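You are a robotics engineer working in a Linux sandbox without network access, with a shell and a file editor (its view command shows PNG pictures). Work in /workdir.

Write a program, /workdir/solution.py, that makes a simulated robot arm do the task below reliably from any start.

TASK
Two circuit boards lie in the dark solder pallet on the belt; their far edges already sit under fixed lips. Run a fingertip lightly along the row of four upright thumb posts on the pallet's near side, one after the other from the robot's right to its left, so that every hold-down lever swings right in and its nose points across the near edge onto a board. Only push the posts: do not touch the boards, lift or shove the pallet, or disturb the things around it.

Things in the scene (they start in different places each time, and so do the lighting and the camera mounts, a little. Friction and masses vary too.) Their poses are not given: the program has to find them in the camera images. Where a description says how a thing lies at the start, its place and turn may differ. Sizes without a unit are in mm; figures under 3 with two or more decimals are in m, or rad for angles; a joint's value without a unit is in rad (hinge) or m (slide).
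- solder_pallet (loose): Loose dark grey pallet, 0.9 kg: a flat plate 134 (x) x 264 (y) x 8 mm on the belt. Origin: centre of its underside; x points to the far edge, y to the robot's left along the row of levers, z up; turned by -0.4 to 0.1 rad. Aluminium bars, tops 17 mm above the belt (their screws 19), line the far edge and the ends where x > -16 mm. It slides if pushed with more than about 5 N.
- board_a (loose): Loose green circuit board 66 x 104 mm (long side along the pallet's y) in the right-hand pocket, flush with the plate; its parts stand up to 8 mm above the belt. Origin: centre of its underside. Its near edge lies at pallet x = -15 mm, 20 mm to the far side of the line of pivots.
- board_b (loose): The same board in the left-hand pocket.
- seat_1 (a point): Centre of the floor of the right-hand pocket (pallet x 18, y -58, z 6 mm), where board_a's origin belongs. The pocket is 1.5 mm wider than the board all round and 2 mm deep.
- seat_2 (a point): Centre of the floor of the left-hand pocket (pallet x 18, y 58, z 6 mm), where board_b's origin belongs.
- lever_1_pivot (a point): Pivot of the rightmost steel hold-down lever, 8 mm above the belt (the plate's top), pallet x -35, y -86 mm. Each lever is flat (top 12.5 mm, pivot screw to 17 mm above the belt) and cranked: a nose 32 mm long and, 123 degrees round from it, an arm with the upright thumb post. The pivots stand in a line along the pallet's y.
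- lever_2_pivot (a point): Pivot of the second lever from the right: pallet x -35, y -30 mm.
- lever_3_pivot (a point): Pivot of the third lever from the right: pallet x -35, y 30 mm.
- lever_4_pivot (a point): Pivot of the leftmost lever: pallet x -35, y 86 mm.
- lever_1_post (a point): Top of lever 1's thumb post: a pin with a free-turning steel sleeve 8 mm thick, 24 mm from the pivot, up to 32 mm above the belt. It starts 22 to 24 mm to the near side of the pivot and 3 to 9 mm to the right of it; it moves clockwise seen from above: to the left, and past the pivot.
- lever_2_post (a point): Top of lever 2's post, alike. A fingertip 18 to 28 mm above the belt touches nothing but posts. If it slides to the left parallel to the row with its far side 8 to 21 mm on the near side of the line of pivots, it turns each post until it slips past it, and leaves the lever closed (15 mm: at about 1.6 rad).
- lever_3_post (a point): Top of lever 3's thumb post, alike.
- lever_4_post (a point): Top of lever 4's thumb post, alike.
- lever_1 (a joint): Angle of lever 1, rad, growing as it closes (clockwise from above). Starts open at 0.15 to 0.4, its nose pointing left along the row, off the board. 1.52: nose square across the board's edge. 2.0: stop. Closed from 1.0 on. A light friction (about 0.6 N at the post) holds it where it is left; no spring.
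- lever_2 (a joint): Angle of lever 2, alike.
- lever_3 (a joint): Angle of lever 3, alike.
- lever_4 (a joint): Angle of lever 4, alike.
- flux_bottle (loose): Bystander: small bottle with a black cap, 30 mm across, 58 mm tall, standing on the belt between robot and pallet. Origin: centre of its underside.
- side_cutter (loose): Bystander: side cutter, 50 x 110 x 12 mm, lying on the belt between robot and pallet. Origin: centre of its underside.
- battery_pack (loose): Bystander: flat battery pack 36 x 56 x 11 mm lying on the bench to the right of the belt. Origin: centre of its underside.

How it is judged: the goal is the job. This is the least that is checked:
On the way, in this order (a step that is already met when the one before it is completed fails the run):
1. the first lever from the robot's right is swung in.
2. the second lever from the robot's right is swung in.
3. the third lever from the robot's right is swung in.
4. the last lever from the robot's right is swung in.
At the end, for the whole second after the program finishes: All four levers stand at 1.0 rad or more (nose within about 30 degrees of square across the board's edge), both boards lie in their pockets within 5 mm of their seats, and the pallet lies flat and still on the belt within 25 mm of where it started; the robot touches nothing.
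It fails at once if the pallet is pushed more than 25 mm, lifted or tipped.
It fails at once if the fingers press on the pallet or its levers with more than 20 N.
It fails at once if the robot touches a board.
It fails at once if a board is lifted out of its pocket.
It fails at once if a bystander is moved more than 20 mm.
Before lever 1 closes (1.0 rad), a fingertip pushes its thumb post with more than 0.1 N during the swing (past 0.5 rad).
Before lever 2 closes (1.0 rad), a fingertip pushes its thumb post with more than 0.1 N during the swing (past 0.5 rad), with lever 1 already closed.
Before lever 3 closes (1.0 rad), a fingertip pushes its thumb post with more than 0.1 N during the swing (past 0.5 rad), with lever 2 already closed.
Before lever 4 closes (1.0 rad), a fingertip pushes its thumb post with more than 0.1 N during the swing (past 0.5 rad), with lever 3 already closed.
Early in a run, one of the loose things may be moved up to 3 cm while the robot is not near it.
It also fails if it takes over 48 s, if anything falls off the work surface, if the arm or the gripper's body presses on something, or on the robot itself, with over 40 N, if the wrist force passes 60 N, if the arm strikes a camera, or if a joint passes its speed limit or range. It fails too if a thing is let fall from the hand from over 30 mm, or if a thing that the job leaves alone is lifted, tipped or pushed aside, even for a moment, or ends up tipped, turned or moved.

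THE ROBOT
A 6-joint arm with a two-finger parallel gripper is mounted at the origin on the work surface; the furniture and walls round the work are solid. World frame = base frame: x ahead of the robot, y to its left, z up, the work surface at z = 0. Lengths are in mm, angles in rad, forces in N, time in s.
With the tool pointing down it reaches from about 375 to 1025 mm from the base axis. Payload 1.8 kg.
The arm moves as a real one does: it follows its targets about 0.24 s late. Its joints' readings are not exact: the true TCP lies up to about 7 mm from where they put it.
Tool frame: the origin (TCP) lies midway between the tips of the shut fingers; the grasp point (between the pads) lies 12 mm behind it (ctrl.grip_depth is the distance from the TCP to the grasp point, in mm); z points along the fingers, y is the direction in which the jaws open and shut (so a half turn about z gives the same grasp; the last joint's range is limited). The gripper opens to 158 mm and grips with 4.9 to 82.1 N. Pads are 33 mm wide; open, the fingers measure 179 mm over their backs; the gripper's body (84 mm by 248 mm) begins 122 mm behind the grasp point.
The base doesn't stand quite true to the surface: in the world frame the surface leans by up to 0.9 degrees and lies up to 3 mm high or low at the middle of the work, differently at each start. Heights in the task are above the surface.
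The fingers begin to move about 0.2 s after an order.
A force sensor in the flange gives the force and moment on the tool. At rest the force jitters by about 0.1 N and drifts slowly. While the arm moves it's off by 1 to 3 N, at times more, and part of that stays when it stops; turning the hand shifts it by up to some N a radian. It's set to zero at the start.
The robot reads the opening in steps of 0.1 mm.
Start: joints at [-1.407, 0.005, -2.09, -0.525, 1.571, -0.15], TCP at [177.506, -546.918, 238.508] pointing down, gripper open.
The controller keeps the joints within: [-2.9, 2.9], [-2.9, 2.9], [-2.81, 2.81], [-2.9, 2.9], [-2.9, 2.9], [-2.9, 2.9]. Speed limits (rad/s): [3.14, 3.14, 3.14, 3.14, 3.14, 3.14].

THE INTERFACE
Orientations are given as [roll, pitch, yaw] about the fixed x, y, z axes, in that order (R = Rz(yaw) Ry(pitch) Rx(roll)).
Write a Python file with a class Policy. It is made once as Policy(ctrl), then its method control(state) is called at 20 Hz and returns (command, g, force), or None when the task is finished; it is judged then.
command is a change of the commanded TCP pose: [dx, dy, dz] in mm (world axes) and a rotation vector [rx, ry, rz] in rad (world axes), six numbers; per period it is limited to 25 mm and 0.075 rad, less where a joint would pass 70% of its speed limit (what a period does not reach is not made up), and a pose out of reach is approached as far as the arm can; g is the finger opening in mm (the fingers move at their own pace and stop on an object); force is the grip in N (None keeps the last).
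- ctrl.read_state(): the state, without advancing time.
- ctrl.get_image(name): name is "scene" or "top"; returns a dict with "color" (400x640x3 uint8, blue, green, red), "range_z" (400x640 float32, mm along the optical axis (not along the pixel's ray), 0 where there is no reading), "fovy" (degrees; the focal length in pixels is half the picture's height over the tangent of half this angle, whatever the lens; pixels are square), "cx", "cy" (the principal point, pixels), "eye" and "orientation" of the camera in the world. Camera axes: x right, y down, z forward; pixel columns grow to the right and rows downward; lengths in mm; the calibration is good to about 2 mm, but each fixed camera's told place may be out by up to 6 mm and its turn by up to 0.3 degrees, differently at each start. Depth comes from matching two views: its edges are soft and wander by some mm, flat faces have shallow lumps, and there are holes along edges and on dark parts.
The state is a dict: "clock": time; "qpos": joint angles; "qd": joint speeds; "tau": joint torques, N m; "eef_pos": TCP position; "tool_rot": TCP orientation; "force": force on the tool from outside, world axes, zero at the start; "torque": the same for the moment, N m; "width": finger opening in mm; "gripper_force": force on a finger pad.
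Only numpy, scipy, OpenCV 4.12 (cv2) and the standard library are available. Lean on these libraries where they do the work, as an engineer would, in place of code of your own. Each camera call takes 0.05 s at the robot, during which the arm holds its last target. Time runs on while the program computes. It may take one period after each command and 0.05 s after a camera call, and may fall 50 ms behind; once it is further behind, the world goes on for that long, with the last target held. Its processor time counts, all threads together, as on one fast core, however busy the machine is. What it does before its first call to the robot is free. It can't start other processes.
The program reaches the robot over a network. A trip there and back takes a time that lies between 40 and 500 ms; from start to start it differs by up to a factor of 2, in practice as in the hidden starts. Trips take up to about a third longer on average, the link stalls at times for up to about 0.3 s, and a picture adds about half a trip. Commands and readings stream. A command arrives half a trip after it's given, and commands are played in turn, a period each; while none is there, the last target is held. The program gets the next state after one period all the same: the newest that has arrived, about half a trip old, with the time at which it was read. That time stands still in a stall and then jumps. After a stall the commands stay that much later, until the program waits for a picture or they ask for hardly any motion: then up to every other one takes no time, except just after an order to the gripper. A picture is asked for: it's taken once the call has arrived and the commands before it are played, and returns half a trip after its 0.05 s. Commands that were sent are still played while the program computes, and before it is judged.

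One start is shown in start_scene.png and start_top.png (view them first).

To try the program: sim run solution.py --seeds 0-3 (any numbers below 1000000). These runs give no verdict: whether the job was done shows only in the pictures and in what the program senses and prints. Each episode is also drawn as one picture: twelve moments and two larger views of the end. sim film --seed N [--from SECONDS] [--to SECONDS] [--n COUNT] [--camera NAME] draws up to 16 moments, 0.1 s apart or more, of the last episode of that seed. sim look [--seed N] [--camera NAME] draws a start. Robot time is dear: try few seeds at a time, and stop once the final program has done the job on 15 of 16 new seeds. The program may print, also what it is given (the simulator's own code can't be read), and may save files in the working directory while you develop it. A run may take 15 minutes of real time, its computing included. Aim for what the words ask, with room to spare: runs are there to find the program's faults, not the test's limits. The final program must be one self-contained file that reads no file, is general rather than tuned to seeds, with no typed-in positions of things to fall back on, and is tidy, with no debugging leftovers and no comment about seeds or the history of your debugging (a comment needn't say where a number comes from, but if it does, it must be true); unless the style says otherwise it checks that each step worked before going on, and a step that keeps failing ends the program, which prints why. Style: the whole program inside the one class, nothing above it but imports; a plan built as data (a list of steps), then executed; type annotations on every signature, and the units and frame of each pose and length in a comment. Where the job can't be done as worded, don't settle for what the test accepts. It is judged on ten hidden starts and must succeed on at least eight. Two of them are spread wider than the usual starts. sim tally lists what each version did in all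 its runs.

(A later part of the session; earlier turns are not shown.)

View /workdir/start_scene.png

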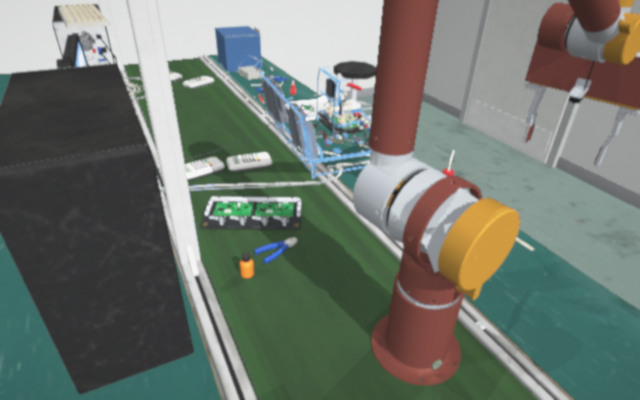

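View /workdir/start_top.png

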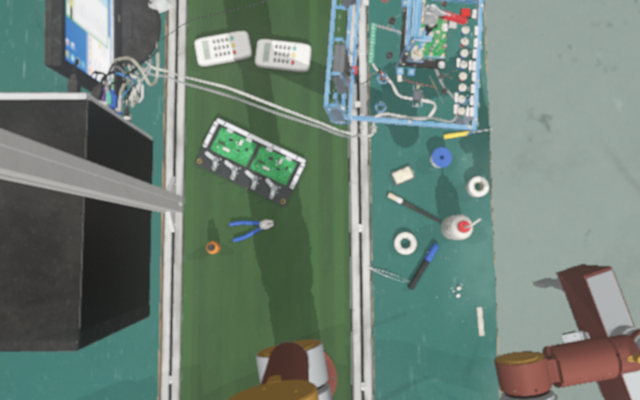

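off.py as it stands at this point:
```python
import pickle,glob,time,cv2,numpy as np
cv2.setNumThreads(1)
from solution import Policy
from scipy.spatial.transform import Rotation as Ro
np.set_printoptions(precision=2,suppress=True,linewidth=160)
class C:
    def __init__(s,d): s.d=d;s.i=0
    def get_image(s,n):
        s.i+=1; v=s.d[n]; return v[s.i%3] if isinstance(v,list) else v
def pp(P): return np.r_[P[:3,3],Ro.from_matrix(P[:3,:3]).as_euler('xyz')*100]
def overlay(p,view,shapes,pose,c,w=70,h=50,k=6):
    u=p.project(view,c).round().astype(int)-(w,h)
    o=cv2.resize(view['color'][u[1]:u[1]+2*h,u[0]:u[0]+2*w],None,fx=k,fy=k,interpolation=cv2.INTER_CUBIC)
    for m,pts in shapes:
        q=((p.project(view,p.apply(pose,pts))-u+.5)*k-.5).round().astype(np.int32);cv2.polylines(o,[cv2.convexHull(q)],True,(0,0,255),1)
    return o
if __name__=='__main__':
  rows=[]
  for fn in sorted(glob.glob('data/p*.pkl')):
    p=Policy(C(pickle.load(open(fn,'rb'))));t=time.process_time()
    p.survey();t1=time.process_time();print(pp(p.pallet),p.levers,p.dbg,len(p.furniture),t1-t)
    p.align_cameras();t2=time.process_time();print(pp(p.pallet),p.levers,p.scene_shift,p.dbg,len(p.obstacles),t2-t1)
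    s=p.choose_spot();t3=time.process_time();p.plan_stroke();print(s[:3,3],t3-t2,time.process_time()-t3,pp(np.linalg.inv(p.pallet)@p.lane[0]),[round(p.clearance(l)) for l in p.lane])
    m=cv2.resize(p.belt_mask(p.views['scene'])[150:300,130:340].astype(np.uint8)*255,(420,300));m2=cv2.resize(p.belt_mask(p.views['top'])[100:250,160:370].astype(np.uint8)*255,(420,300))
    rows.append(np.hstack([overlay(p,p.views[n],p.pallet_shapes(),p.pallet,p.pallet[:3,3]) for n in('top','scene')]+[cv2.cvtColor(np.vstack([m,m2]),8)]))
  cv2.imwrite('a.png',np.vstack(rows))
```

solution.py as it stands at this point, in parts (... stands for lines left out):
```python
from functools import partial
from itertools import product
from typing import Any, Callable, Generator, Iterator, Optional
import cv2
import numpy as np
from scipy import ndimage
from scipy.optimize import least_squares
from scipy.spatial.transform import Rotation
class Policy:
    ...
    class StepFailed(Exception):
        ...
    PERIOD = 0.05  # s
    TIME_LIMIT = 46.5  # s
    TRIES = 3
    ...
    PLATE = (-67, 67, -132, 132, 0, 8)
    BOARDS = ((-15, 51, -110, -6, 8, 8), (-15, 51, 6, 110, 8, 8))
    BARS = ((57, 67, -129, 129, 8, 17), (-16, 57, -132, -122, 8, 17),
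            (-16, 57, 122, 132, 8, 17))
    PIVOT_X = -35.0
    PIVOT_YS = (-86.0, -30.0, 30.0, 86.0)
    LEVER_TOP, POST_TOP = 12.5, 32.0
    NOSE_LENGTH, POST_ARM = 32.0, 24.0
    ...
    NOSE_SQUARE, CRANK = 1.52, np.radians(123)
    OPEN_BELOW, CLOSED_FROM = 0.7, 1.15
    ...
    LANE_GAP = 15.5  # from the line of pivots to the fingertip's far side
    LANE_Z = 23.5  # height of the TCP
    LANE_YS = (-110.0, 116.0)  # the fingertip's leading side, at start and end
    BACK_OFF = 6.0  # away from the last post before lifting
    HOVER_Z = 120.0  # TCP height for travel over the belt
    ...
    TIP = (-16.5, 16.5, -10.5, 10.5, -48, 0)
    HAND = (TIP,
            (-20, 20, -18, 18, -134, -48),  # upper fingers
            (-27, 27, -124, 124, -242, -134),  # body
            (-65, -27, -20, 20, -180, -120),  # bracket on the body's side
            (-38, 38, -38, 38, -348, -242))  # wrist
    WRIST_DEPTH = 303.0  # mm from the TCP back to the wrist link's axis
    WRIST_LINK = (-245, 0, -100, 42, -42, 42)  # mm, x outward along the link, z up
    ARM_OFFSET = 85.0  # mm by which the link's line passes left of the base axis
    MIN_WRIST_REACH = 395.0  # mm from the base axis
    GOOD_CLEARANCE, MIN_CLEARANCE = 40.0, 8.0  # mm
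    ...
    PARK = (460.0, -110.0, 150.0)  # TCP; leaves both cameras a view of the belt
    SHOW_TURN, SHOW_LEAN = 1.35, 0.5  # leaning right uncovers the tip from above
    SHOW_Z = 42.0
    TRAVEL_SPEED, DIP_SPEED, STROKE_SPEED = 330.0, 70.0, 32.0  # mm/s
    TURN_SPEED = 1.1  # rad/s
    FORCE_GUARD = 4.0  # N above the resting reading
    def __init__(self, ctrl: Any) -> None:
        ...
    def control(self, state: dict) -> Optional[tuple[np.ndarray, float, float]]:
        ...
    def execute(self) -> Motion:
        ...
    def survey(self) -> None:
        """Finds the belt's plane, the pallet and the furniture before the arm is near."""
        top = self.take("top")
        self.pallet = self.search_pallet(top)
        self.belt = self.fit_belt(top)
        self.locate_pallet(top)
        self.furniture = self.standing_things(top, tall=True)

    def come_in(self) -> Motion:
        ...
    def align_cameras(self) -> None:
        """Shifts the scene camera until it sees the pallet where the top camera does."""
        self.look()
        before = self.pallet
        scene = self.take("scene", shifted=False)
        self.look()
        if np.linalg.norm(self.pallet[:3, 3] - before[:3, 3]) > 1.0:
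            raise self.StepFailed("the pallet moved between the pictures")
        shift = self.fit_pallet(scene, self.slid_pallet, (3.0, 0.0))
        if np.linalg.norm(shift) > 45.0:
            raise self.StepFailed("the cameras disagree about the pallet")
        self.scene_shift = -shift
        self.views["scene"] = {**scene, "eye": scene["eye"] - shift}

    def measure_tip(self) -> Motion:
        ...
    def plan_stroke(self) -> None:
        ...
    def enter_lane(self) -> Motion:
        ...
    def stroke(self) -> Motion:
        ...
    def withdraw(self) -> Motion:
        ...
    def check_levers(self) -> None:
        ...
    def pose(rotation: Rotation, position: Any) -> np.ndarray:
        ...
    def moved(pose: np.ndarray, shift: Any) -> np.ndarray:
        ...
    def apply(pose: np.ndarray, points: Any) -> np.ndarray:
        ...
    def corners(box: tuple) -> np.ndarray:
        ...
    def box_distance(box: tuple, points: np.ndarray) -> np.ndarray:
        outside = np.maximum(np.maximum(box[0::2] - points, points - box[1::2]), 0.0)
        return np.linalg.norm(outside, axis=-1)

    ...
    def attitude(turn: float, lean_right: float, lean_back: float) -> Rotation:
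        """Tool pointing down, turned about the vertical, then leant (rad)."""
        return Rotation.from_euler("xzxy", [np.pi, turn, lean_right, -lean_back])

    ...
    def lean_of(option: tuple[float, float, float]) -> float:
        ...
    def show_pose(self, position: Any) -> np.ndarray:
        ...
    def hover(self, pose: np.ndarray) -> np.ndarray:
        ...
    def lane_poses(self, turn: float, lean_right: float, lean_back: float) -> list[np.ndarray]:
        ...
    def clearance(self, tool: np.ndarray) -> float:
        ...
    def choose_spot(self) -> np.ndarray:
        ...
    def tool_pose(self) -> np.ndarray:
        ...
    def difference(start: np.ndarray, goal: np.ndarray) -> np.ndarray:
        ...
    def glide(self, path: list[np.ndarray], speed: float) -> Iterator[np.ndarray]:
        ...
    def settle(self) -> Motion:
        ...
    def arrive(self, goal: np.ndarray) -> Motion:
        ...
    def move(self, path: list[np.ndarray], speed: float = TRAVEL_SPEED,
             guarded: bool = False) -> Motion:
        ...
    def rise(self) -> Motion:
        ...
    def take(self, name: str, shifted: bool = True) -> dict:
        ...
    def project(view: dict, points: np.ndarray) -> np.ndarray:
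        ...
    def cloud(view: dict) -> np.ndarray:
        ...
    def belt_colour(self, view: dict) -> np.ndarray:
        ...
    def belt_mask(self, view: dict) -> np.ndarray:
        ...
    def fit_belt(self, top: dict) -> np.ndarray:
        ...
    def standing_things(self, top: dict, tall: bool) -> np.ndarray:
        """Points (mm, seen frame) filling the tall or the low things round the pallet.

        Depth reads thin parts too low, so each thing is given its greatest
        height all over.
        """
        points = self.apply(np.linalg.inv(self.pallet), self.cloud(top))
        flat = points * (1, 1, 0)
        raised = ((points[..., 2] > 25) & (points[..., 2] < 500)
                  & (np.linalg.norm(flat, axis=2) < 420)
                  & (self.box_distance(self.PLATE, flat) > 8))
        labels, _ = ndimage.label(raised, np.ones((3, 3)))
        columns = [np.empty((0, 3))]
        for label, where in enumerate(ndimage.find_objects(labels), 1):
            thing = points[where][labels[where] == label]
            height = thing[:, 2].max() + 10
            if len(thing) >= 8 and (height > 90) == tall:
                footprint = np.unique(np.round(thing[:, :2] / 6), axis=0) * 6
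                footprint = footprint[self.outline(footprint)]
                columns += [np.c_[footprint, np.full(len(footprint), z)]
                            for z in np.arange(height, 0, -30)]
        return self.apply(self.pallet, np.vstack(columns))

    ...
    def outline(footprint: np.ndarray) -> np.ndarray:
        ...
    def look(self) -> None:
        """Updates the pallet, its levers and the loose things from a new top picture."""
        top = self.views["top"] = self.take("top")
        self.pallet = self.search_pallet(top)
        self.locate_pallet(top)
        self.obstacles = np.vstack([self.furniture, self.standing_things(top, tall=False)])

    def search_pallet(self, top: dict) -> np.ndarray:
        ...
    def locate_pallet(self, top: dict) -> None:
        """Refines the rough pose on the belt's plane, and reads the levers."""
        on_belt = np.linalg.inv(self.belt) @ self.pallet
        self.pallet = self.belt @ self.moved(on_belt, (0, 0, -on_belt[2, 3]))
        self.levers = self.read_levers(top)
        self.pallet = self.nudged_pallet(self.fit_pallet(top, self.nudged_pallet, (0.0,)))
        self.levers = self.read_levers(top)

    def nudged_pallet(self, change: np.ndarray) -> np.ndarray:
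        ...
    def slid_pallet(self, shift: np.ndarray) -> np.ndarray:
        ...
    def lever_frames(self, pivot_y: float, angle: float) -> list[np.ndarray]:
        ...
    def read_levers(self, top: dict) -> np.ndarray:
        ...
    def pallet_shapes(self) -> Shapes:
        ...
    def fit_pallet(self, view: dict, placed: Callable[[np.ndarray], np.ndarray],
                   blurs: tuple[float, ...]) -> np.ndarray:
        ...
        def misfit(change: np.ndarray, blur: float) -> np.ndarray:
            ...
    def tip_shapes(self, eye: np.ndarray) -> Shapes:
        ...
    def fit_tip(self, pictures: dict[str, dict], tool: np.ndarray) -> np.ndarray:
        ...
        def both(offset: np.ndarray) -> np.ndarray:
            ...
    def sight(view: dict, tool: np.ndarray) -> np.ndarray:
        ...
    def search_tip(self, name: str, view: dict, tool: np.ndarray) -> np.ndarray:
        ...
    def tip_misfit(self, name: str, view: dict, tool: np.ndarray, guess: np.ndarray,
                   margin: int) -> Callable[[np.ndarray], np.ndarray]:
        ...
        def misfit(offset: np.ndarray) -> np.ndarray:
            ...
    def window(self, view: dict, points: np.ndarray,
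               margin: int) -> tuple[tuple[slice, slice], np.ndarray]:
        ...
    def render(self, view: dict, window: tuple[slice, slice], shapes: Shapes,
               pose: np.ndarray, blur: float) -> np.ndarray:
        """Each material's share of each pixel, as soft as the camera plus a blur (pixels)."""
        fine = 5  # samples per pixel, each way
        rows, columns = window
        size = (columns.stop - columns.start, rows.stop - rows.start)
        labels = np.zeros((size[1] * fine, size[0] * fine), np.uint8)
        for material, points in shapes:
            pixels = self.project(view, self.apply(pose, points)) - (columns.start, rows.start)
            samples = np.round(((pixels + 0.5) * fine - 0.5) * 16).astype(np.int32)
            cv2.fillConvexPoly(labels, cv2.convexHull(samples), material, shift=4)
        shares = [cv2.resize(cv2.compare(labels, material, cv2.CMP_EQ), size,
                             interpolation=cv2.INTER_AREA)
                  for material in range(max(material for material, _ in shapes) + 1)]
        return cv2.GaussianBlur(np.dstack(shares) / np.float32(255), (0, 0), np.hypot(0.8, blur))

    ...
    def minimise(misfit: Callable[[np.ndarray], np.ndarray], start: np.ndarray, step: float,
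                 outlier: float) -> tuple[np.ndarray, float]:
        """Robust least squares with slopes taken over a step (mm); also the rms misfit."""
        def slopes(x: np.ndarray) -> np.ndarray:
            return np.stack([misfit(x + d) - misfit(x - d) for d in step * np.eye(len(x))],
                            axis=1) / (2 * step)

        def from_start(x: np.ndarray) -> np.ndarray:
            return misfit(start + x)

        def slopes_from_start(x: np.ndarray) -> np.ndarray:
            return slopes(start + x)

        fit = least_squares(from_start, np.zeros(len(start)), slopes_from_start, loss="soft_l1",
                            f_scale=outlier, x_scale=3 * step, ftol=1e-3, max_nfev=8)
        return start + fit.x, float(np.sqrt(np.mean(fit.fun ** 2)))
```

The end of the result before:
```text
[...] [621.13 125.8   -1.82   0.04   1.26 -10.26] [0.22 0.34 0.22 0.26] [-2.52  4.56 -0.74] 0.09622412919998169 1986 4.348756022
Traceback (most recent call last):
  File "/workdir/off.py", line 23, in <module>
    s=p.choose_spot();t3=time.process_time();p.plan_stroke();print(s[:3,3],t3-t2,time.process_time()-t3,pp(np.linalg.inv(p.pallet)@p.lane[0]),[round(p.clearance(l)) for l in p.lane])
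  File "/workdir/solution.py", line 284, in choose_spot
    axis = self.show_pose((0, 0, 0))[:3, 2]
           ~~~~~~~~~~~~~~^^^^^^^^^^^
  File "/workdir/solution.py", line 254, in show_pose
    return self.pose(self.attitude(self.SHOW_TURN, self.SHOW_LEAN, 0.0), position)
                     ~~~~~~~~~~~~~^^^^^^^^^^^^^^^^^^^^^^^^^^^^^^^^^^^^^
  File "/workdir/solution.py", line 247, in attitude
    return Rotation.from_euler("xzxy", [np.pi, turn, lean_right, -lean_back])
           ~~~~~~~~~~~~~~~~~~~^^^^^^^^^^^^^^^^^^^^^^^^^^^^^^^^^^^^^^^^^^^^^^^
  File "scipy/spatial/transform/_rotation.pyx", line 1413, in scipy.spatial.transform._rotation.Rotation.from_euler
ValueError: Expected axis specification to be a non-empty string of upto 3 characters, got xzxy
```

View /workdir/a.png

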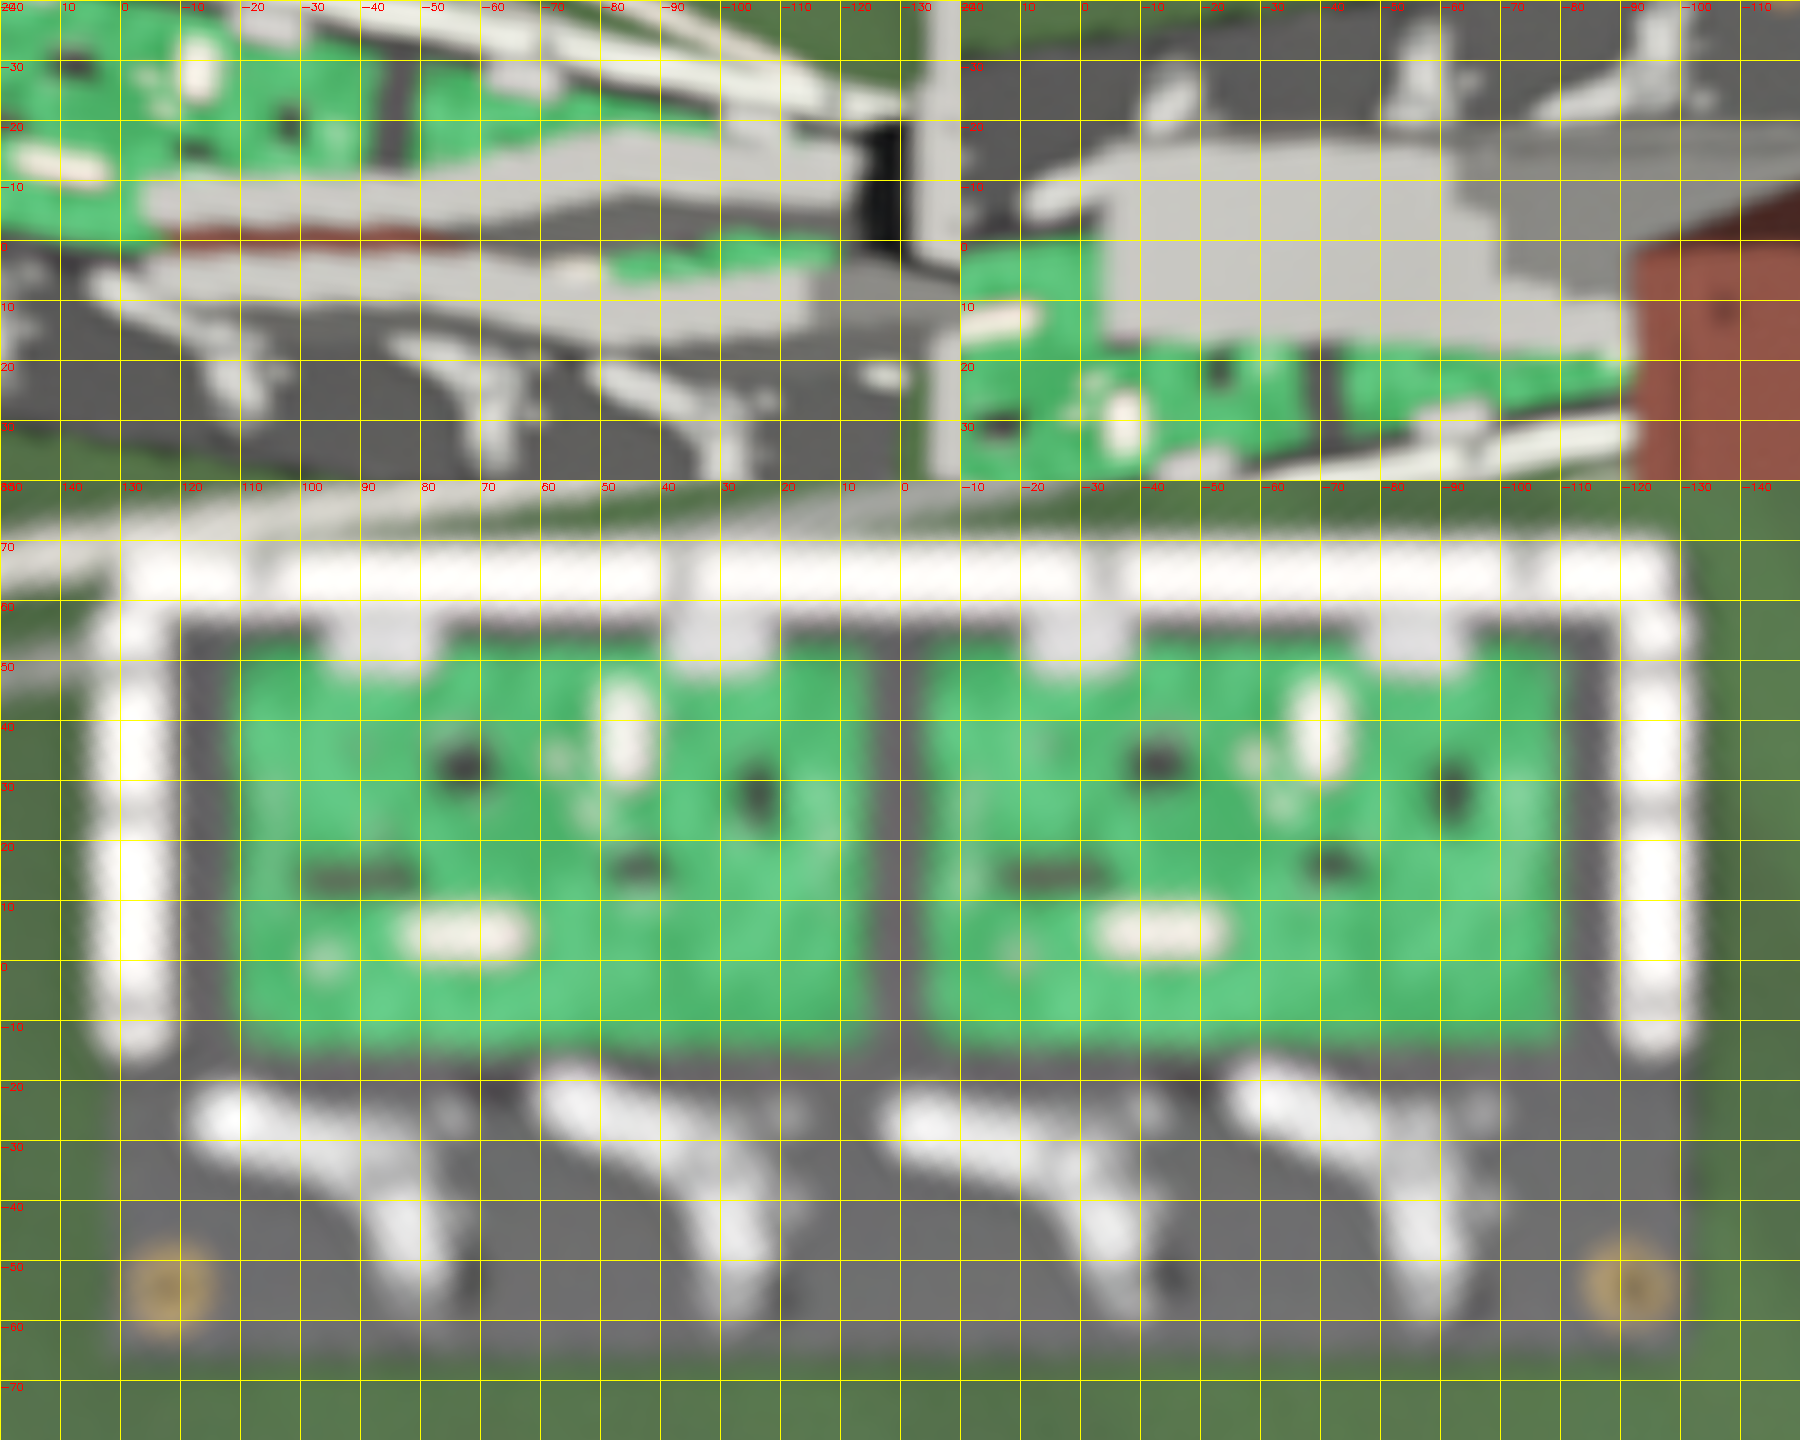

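```bash
cd /workdir; python3 - <<'E'
s=open('solution.py').read()
s=s.replace('''return Rotation.from_euler("xzxy", [np.pi, turn, lean_right, -lean_back])''','''return (Rotation.from_euler("xy", [lean_right, -lean_back])
                * Rotation.from_euler("xz", [np.pi, turn]))''')
open('solution.py','w').write(s)
E
OMP_NUM_THREADS=1 python3 -m cProfile -s cumtime off.py | head -60
```

```text
[621.17 125.77  -1.8    0.     0.   -10.24] [0.22 0.34 0.22 0.28] 0.09788892418146133 1808 1.860021808
[621.13 125.8   -1.82   0.04   1.26 -10.26] [0.22 0.34 0.22 0.26] [-2.52  4.56 -0.74] 0.09622412919998169 1986 3.4031055720000003
[430. 200.  42.] 0.0541721260000001 1.0409080939999997 [ -67.   -120.45   23.5  -304.16    0.      0.  ] [71, 44, 44]
[571.61 136.74   4.41   0.     0.   -10.34] [0.24 0.3  0.26 0.32] 0.08133784681558609 1787 1.1356751050000007
[571.64 136.78   4.42   1.09  -0.4  -10.22] [0.24 0.3  0.26 0.32] [ 4.59 -3.9   8.44] 0.10396052151918411 1947 3.221004485
[450.   0.  42.] 0.04534810200000017 0.904342218 [ -61.   -126.42   23.5   314.16  -10.    157.08] [45, 46, 46]
[548.85  85.67  -0.62   0.     0.    22.03] [0.26 0.26 0.3  0.38] 0.07004391402006149 1740 1.3509061260000017
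[548.88  85.66  -0.61   0.02  -1.13  22.  ] [0.26 0.26 0.32 0.38] [-0.94 -7.49 -2.81] 0.09393377602100372 1882 3.997206256
[600. 220.  42.] 0.06945779199999791 2.210805961000002 [ -61.11 -126.42   23.5   304.11    9.95  156.08] [38, 52, 46]
[606.44  55.02   9.12   0.     0.   -54.91] [0.34 0.1  0.32 0.16] 0.09595289826393127 1410 2.1038375620000025
[606.32  54.92   9.11   0.69   0.53 -54.92] [0.34 0.1  0.3  0.16] [15.87  0.28  1.01] 0.08461585640907288 1571 5.964383644999998
[460. 180.  42.] 0.11206182800000164 2.496070595999999 [ -67.   -120.5    23.5   314.16    0.      0.  ] [118, 91, 87]
         1076760 function calls (1058524 primitive calls) in 31.819 seconds

   Ordered by: cumulative time

   ncalls  tottime  percall  cumtime  percall filename:lineno(function)
    527/1    0.013    0.000   31.820   31.820 {built-in method builtins.exec}
        1    0.004    0.004   31.820   31.820 off.py:1(<module>)
       20    0.001    0.000   23.632    1.182 solution.py:533(fit_pallet)
       24    0.002    0.000   23.606    0.984 solution.py:648(minimise)
       24    0.001    0.000   23.602    0.983 _util.py:684(inner)
       24    0.004    0.000   23.600    0.983 least_squares.py:266(least_squares)
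      263    0.003    0.000   23.103    0.088 least_squares.py:262(__call__)
      798    1.128    0.001   23.036    0.029 solution.py:541(misfit)
      798    0.537    0.001   19.651    0.025 solution.py:632(render)
       24    0.001    0.000   18.685    0.779 trf.py:113(trf)
       24    0.049    0.002   18.684    0.779 trf.py:415(trf_no_bounds)
      107    0.001    0.000   18.455    0.172 solution.py:659(slopes_from_start)
      107    0.039    0.000   18.454    0.172 solution.py:652(slopes)
       16    0.002    0.000   18.258    1.141 solution.py:480(locate_pallet)
       12    0.014    0.001   16.868    1.406 solution.py:449(look)
     4788   16.598    0.003   16.598    0.003 {compare}
        4    0.000    0.000   16.585    4.146 solution.py:145(align_cameras)
      107    0.001    0.000   14.316    0.134 _differentiable_functions.py:739(jac)
      107    0.002    0.000   14.306    0.134 _differentiable_functions.py:702(_update_jac)
       83    0.003    0.000   14.304    0.172 _differentiable_functions.py:438(__call__)
        4    0.002    0.000    6.655    1.664 solution.py:173(plan_stroke)
        4    0.005    0.001    6.452    1.613 solution.py:128(survey)
       24    0.003    0.000    4.890    0.204 _differentiable_functions.py:533(__init__)
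      180    0.002    0.000    4.656    0.026 _differentiable_functions.py:696(_update_fun)
      156    0.003    0.000    4.651    0.030 _differentiable_functions.py:413(__call__)
      156    0.004    0.000    4.645    0.030 solution.py:656(from_start)
      156    0.002    0.000    3.958    0.025 _differentiable_functions.py:732(fun)
       72    0.009    0.000    3.315    0.046 __init__.py:1(<module>)
       16    0.213    0.013    2.542    0.159 solution.py:417(standing_things)
     3392    1.449    0.000    2.229    0.001 solution.py:239(box_distance)
       16    0.211    0.013    1.985    0.124 solution.py:456(search_pallet)
    10859    1.864    0.000    1.864    0.000 {method 'reduce' of 'numpy.ufunc' objects}
     4804    1.340    0.000    1.340    0.000 {resize}
    648/4    0.009    0.000    1.273    0.318 <frozen importlib._bootstrap>:1349(_find_and_load)
    646/4    0.007    0.000    1.273    0.318 <frozen importlib._bootstrap>:1304(_find_and_load_unlocked)
    619/4    0.005    0.000    1.272    0.318 <frozen importlib._bootstrap>:911(_load_unlocked)
    506/4    0.004    0.000    1.271    0.318 <frozen importlib._bootstrap_external>:1017(exec_module)
   1526/9    0.004    0.000    1.268    0.141 <frozen importlib._bootstrap>:480(_call_with_frames_removed)
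     4667    0.315    0.000    1.212    0.000 _linalg.py:2623(norm)
     2394    0.024    0.000    1.058    0.000 solution.py:545(<genexpr>)
        1    0.000    0.000    1.032    1.032 solution.py:1(<module>)
      802    0.941    0.001    1.023    0.001 _linalg.py:2442(lstsq)
       20    0.652    0.033    0.963    0.048 solution.py:384(cloud)
```

```bash
cd /workdir; python3 - <<'E'
s=open('solution.py').read()
s=s.replace('''cv2.resize(cv2.compare(labels, material, cv2.CMP_EQ), size,
                             interpolation=cv2.INTER_AREA)
''','''cv2.resize((labels == material).view(np.uint8) * np.uint8(255), size,
                             interpolation=cv2.INTER_AREA)
''')
s=s.replace("return np.linalg.norm(outside, axis=-1)",'return np.sqrt(np.einsum("...i,...i", outside, outside))')
s=s.replace('''        points = self.apply(np.linalg.inv(self.pallet), self.cloud(top))
        flat = points * (1, 1, 0)
        raised = ((points[..., 2] > 25) & (points[..., 2] < 500)
                  & (np.linalg.norm(flat, axis=2) < 420)
                  & (self.box_distance(self.PLATE, flat) > 8))
''','''        points = self.apply(np.linalg.inv(self.pallet), self.cloud(top))
        x, y, z = np.moveaxis(points, 2, 0)
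        off_pallet = (abs(x) > self.PLATE[1] + 8) | (abs(y) > self.PLATE[3] + 8)
        raised = (z > 25) & (z < 500) & (x * x + y * y < 420 ** 2) & off_pallet
''')
s=s.replace('''np.full(len(footprint), z)]
                            for z in np.arange''','''np.full(len(footprint), level)]
                            for level in np.arange''')
s=s.replace('''        self.pallet = self.search_pallet(top)
        self.belt = self.fit_belt(top)
        self.locate_pallet(top)
''','''        self.pallet = self.search_pallet(top)
        self.belt = self.fit_belt(top)
        self.pallet = self.search_pallet(top)
''')
s=s.replace('''        on_belt = np.linalg.inv(self.belt) @ self.pallet
        self.pallet = self.belt @ self.moved(on_belt, (0, 0, -on_belt[2, 3]))
        self.levers = self.read_levers(top)
        self.pallet = self.nudged''','''        self.pallet = self.search_pallet(top)
        self.levers = self.read_levers(top)
        self.pallet = self.nudged''')
s=s.replace('''        self.pallet = self.search_pallet(top)
        self.locate_pallet(top)
''','''        self.locate_pallet(top)
''')
s=s.replace('"""Refines the rough pose on the belt\'s plane, and reads the levers."""','"""Fits the pallet\'s pose on the belt\'s plane, and reads the levers."""')
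s=s.replace('''        def slopes(x: np.ndarray) -> np.ndarray:
            return np.stack([misfit(x + d) - misfit(x - d) for d in step * np.eye(len(x))],
                            axis=1) / (2 * step)

        def from_start(x: np.ndarray) -> np.ndarray:
            return misfit(start + x)

        def slopes_from_start(x: np.ndarray) -> np.ndarray:
            return slopes(start + x)

        fit = least_squares(from_start, np.zeros(len(start)), slopes_from_start, loss="soft_l1",
                            f_scale=outlier, x_scale=3 * step, ftol=1e-3, max_nfev=8)
''','''        def values(x: np.ndarray) -> np.ndarray:
            return misfit(start + x)

        def slopes(x: np.ndarray) -> np.ndarray:
            return np.stack([values(x + d) - values(x - d) for d in step * np.eye(len(x))],
                            axis=1) / (2 * step)

        fit = least_squares(values, np.zeros(len(start)), slopes, loss="soft_l1",
                            f_scale=outlier, x_scale=3 * step, ftol=1e-3, max_nfev=8)
''')
open('solution.py','w').write(s)
E
sed -i 's/p.levers,p.dbg,len(p.furniture)/len(p.furniture)/' off.py
OMP_NUM_THREADS=1 python3 -m cProfile -s tottime off.py | head -36
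```

View /workdir/a.png

```text
[618.9  125.01  -1.8    0.04   1.26 -10.  ] 1796 0.31585997599999993
[621.13 125.8   -1.82   0.04   1.26 -10.26] [0.22 0.34 0.22 0.26] [-2.52  4.56 -0.74] 0.09622412919998169 1974 1.897807498
[430. 200.  42.] 0.0997296190000001 0.7648698279999997 [ -67.   -120.45   23.5  -304.16    0.      0.  ] [77, 43, 43]
[571.04 137.08   4.42   1.09  -0.4  -10.  ] 1770 0.49830165700000073
[571.64 136.78   4.42   1.09  -0.4  -10.22] [0.24 0.3  0.26 0.32] [ 4.59 -3.9   8.44] 0.10396052151918411 1930 1.921801104
[450.   0.  42.] 0.08610996899999979 0.7750309909999995 [ -61.   -126.42   23.5   314.16  -10.    157.08] [45, 50, 50]
[547.09  86.02  -0.62   0.05  -1.13  20.  ] 1770 0.4675464799999993
[548.88  85.66  -0.61   0.02  -1.13  22.  ] [0.26 0.26 0.32 0.38] [-0.94 -7.49 -2.81] 0.09393377602100372 1912 1.5880180580000012
[600. 220.  42.] 0.13145843799999923 0.9661742600000007 [ -61.   -126.42   23.5   314.16   10.    157.08] [35, 64, 64]
[606.99  56.07   9.12   0.69   0.53 -55.  ] 1387 0.6517705960000004
[606.32  54.92   9.11   0.69   0.53 -54.92] [0.34 0.1  0.3  0.16] [15.87  0.28  1.01] 0.08461585640907288 1548 2.1404074899999994
[460. 180.  42.] 0.10285257100000145 0.9252649399999999 [ -67.   -120.5    23.5   314.16    0.      0.  ] [118, 91, 86]
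         1026656 function calls (1008439 primitive calls) in 14.813 seconds

   Ordered by: internal time

   ncalls  tottime  percall  cumtime  percall filename:lineno(function)
      679    1.225    0.002    6.883    0.010 solution.py:538(misfit)
     7157    1.192    0.000    1.192    0.000 {method 'reduce' of 'numpy.ufunc' objects}
     4090    1.155    0.000    1.155    0.000 {resize}
      679    0.992    0.001    3.447    0.005 solution.py:629(render)
      683    0.942    0.001    1.022    0.001 _linalg.py:2442(lstsq)
     3704    0.917    0.000    1.210    0.000 solution.py:239(box_distance)
      820    0.851    0.001    0.851    0.001 {matchTemplate}
     2183    0.710    0.000    0.710    0.000 {GaussianBlur}
       20    0.609    0.030    0.884    0.044 solution.py:384(cloud)
    17309    0.511    0.000    0.520    0.000 solution.py:231(apply)
    15977    0.473    0.000    0.473    0.000 solution.py:378(project)
        1    0.291    0.291    0.291    0.291 {imwrite}
       20    0.285    0.014    2.540    0.127 solution.py:454(search_pallet)
      763    0.272    0.000    0.305    0.000 _shape_base_impl.py:676(dstack)
     3704    0.271    0.000    0.271    0.000 {built-in method numpy._core._multiarray_umath.c_einsum}
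        8    0.201    0.025    0.201    0.025 {built-in method scipy.ndimage._nd_image.euclidean_feature_transform}
       16    0.192    0.012    1.369    0.086 solution.py:417(standing_things)
    15633    0.157    0.000    0.157    0.000 {fillConvexPoly}
      185    0.130    0.001    0.130    0.001 {method 'sort' of 'numpy.ndarray' objects}
```

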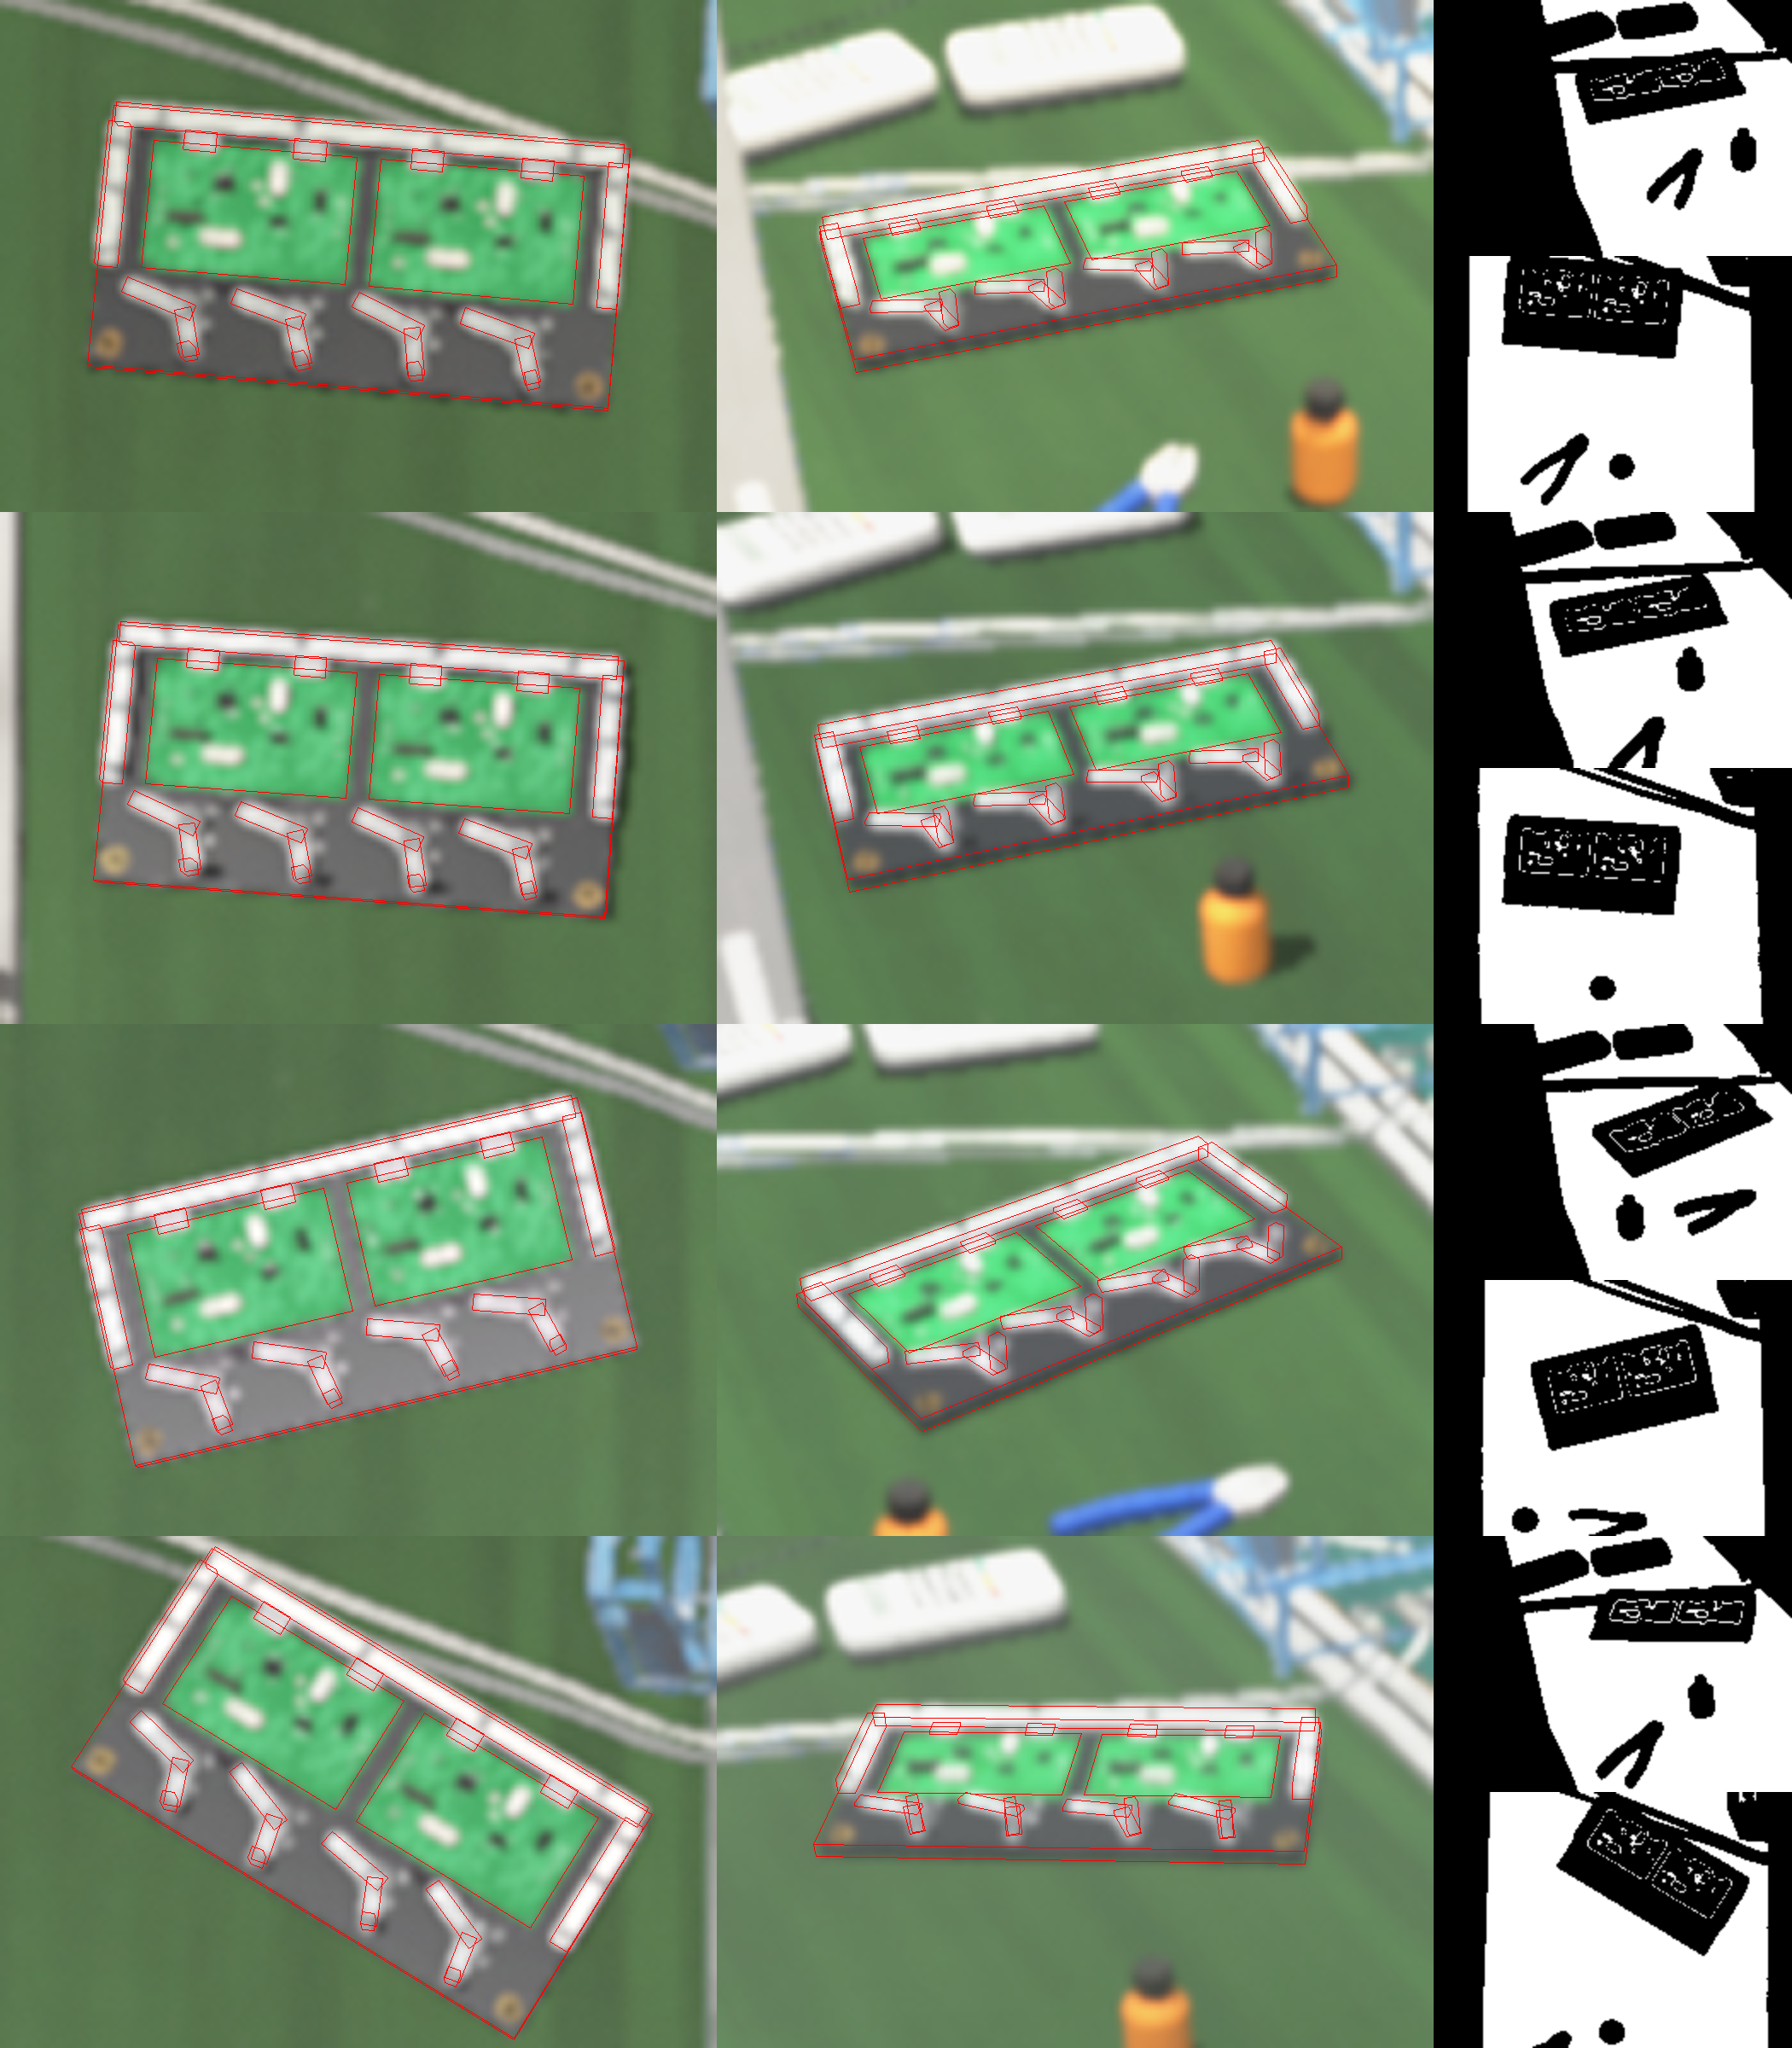

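```bash
cd /workdir; python3 - <<'E'
s=open('solution.py').read()
s=s.replace('''        self.look()
        before = self.pallet
        scene = self.take("scene", shifted=False)
        self.look()
        if np.linalg.norm(self.pallet[:3, 3] - before[:3, 3]) > 1.0:
            raise self.StepFailed("the pallet moved between the pictures")
''','''        before, scene = self.take("top"), self.take("scene", shifted=False)
        self.look()
        window, inside = self.window(before, self.apply(self.pallet, self.corners(self.PLATE)), 1)
        if cv2.absdiff(before["color"], self.views["top"]["color"])[window][inside].mean() > 5.0:
            raise self.StepFailed("the pallet moved between the pictures")
''')
open('solution.py','w').write(s)
E
cat > wrap.txt <<'E'

Base=Policy
import pickle,os,time
np.set_printoptions(precision=2,suppress=True,linewidth=160)
TOUCH=False
class Policy(Base):
    def __init__(s,ctrl):
        super().__init__(ctrl); s.rec={'pics':[],'log':[],'tip':[]}; s.cur=''
        if TOUCH: s.plan=s.plan[:5]+[('touch',s.touch)]; s.TIME_LIMIT=47.5
        s.plan=[(n,s.wrapped(n,f)) for n,f in s.plan]
    def wrapped(s,n,f):
        def g():
            s.cur=n; n0=len(s.rec['log'])
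            yield from f() or ()
            t=s.ctrl.read_state()['clock']; x=''
            if n.startswith(('survey','find','plan','check')): x=f"pallet {s.pallet[:3,3]} rpy {Rotation.from_matrix(s.pallet[:3,:3]).as_euler('xyz')*100} lev {s.levers} err {getattr(s,'dbg',None)}"
            if n.startswith('find'): x+=f' shift {s.scene_shift}'
            if n.startswith('measure'): x=f"at {s.rec['tip'][-1][1][:3,3]} offset {s.tip_offset} {getattr(s,'dbg',None)}"
            if n.startswith('plan'):
                L=[s.moved(l,s.tip_offset) for l in s.lane]
                x+=f" att {Rotation.from_matrix(s.pallet[:3,:3].T@L[0][:3,:3]).as_euler('xyz')} room {min(s.clearance(p) for p in np.linspace(L[0],L[2],9)):.0f}"
            if n.startswith(('stroke','lower')):
                F=np.array([l[1]['force'] for l in s.rec['log'][n0:]]); F=F[-22:] if n[0]=='l' else F; F=ndimage.median_filter(F-F[0],(3,1)); x=f'maxF {np.linalg.norm(F,axis=1).max():.1f} q {s.state["qpos"]}'
            print(f'{t:5.1f} {n[:14]}: {x}')
        return g
    def touch(s):
        for lane,y in ((s.lane[0],-90),(s.lane[1],90)):
            best=None
            for dy in (0,-25,25):
                p=lane.copy(); p[:3,3]=s.apply(s.pallet,(-97,y+dy,0))-s.tip_offset
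                low=-(s.corners((*s.TIP[:4],0,0))@p[:3,:3].T)[:,2].min(); p[2,3]+=low
                c=s.clearance(s.moved(p,s.tip_offset))
                if best is None or c>best[0]: best=(c,p)
            c,p=best
            if c<20: print('skip',c); continue
            yield from s.move([s.hover(p),s.moved(p,(0,0,12))])
            yield from s.move([s.moved(p,(0,0,4.5))],40)
            f0=s.state['force'][2]
            for i in range(100):
                if s.state['force'][2]-f0>2: break
                yield np.array([0,0,-.11,0,0,0])
            print('TOUCH y',y,'belt minus predicted',round(s.state['eef_pos'][2]-p[2,3],2),i)
            yield from s.glide([s.hover(p)],200); yield from s.settle()
    def take(s,name,*a,**k):
        v=super().take(name,*a,**k); s.rec['pics'].append((s.cur,name,{k:x for k,x in v.items() if k!='light'})); return v
    def fit_tip(s,pictures,tool):
        s.rec['tip'].append((pictures,tool,dict(s.views),s.pallet,s.belt)); return super().fit_tip(pictures,tool)
    def control(s,st):
        r=super().control(st); s.rec['log'].append((s.cur,st))
        if r is None:
            s.rec['lane']=s.lane; s.rec['pallet']=s.pallet; s.rec['off']=s.tip_offset
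            fn=f"/workdir/data/r_{s.rec['pics'][0][2]['eye'][0]:.2f}.pkl"; pickle.dump(s.rec,open(fn,'wb')); print(fn)
        return r
E
cat solution.py wrap.txt > dev.py; sim run dev.py --seeds 1
```

```text
seed 1: ran (34.63 s, 0.82 s of it while the program computed)
  peaks (forces smoothed over 0.04 s; joint_speed as a share of its limit): {'wrist_N': 2.82, 'joint_speed': 0.46}
  printed:
      0.3 survey the ben: pallet [618.91 125.03  -1.66] rpy [  0.25   1.16 -10.  ] lev [0.3 0.3 0.3 0.3] err None
      5.7 shut the finge: 
      6.7 find the palle: pallet [621.11 125.77  -1.68] rpy [  0.24   1.16 -10.25] lev [0.22 0.34 0.22 0.26] err 0.09629657864570618 shift [-1.24  4.14 -1.51]
     12.9 measure the fi: at [429.86 200.33  41.93] offset [-2.16  4.57 -3.51] (0.13613909482955933, {'top': array([-3.99,  0.07, -0.3 ]), 'scene': array([0., 0., 0.])})
     13.3 plan the strok: pallet [621.12 125.76  -1.68] rpy [  0.24   1.16 -10.26] lev [0.22 0.34 0.22 0.26] err 0.09689795225858688 att [-3.04  0.    0.  ] room 42
     18.0 lower the fing: maxF 1.0 q [-0.2   0.39 -2.35 -1.14  1.67 -0.1 ]
     25.9 stroke the pos: maxF 2.1 q [ 0.2   0.48 -2.2  -1.13  1.67  0.3 ]
     30.7 withdraw: 
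    Could not check the levers (try 1): levers at [1.16 1.14 1.14 1.12] rad, pallet moved 0.5 mm.
    Could not check the levers (try 2): levers at [1.16 1.14 1.14 1.12] rad, pallet moved 0.0 mm.
    Could not check the levers (try 3): levers at [1.16 1.14 1.14 1.12] rad, pallet moved 0.0 mm.
    Stopped: could not check the levers.
    /workdir/data/r_355.30.pkl
seed 1 drawn, picture: /workdir/pics/film_6_1.png
1 run
```

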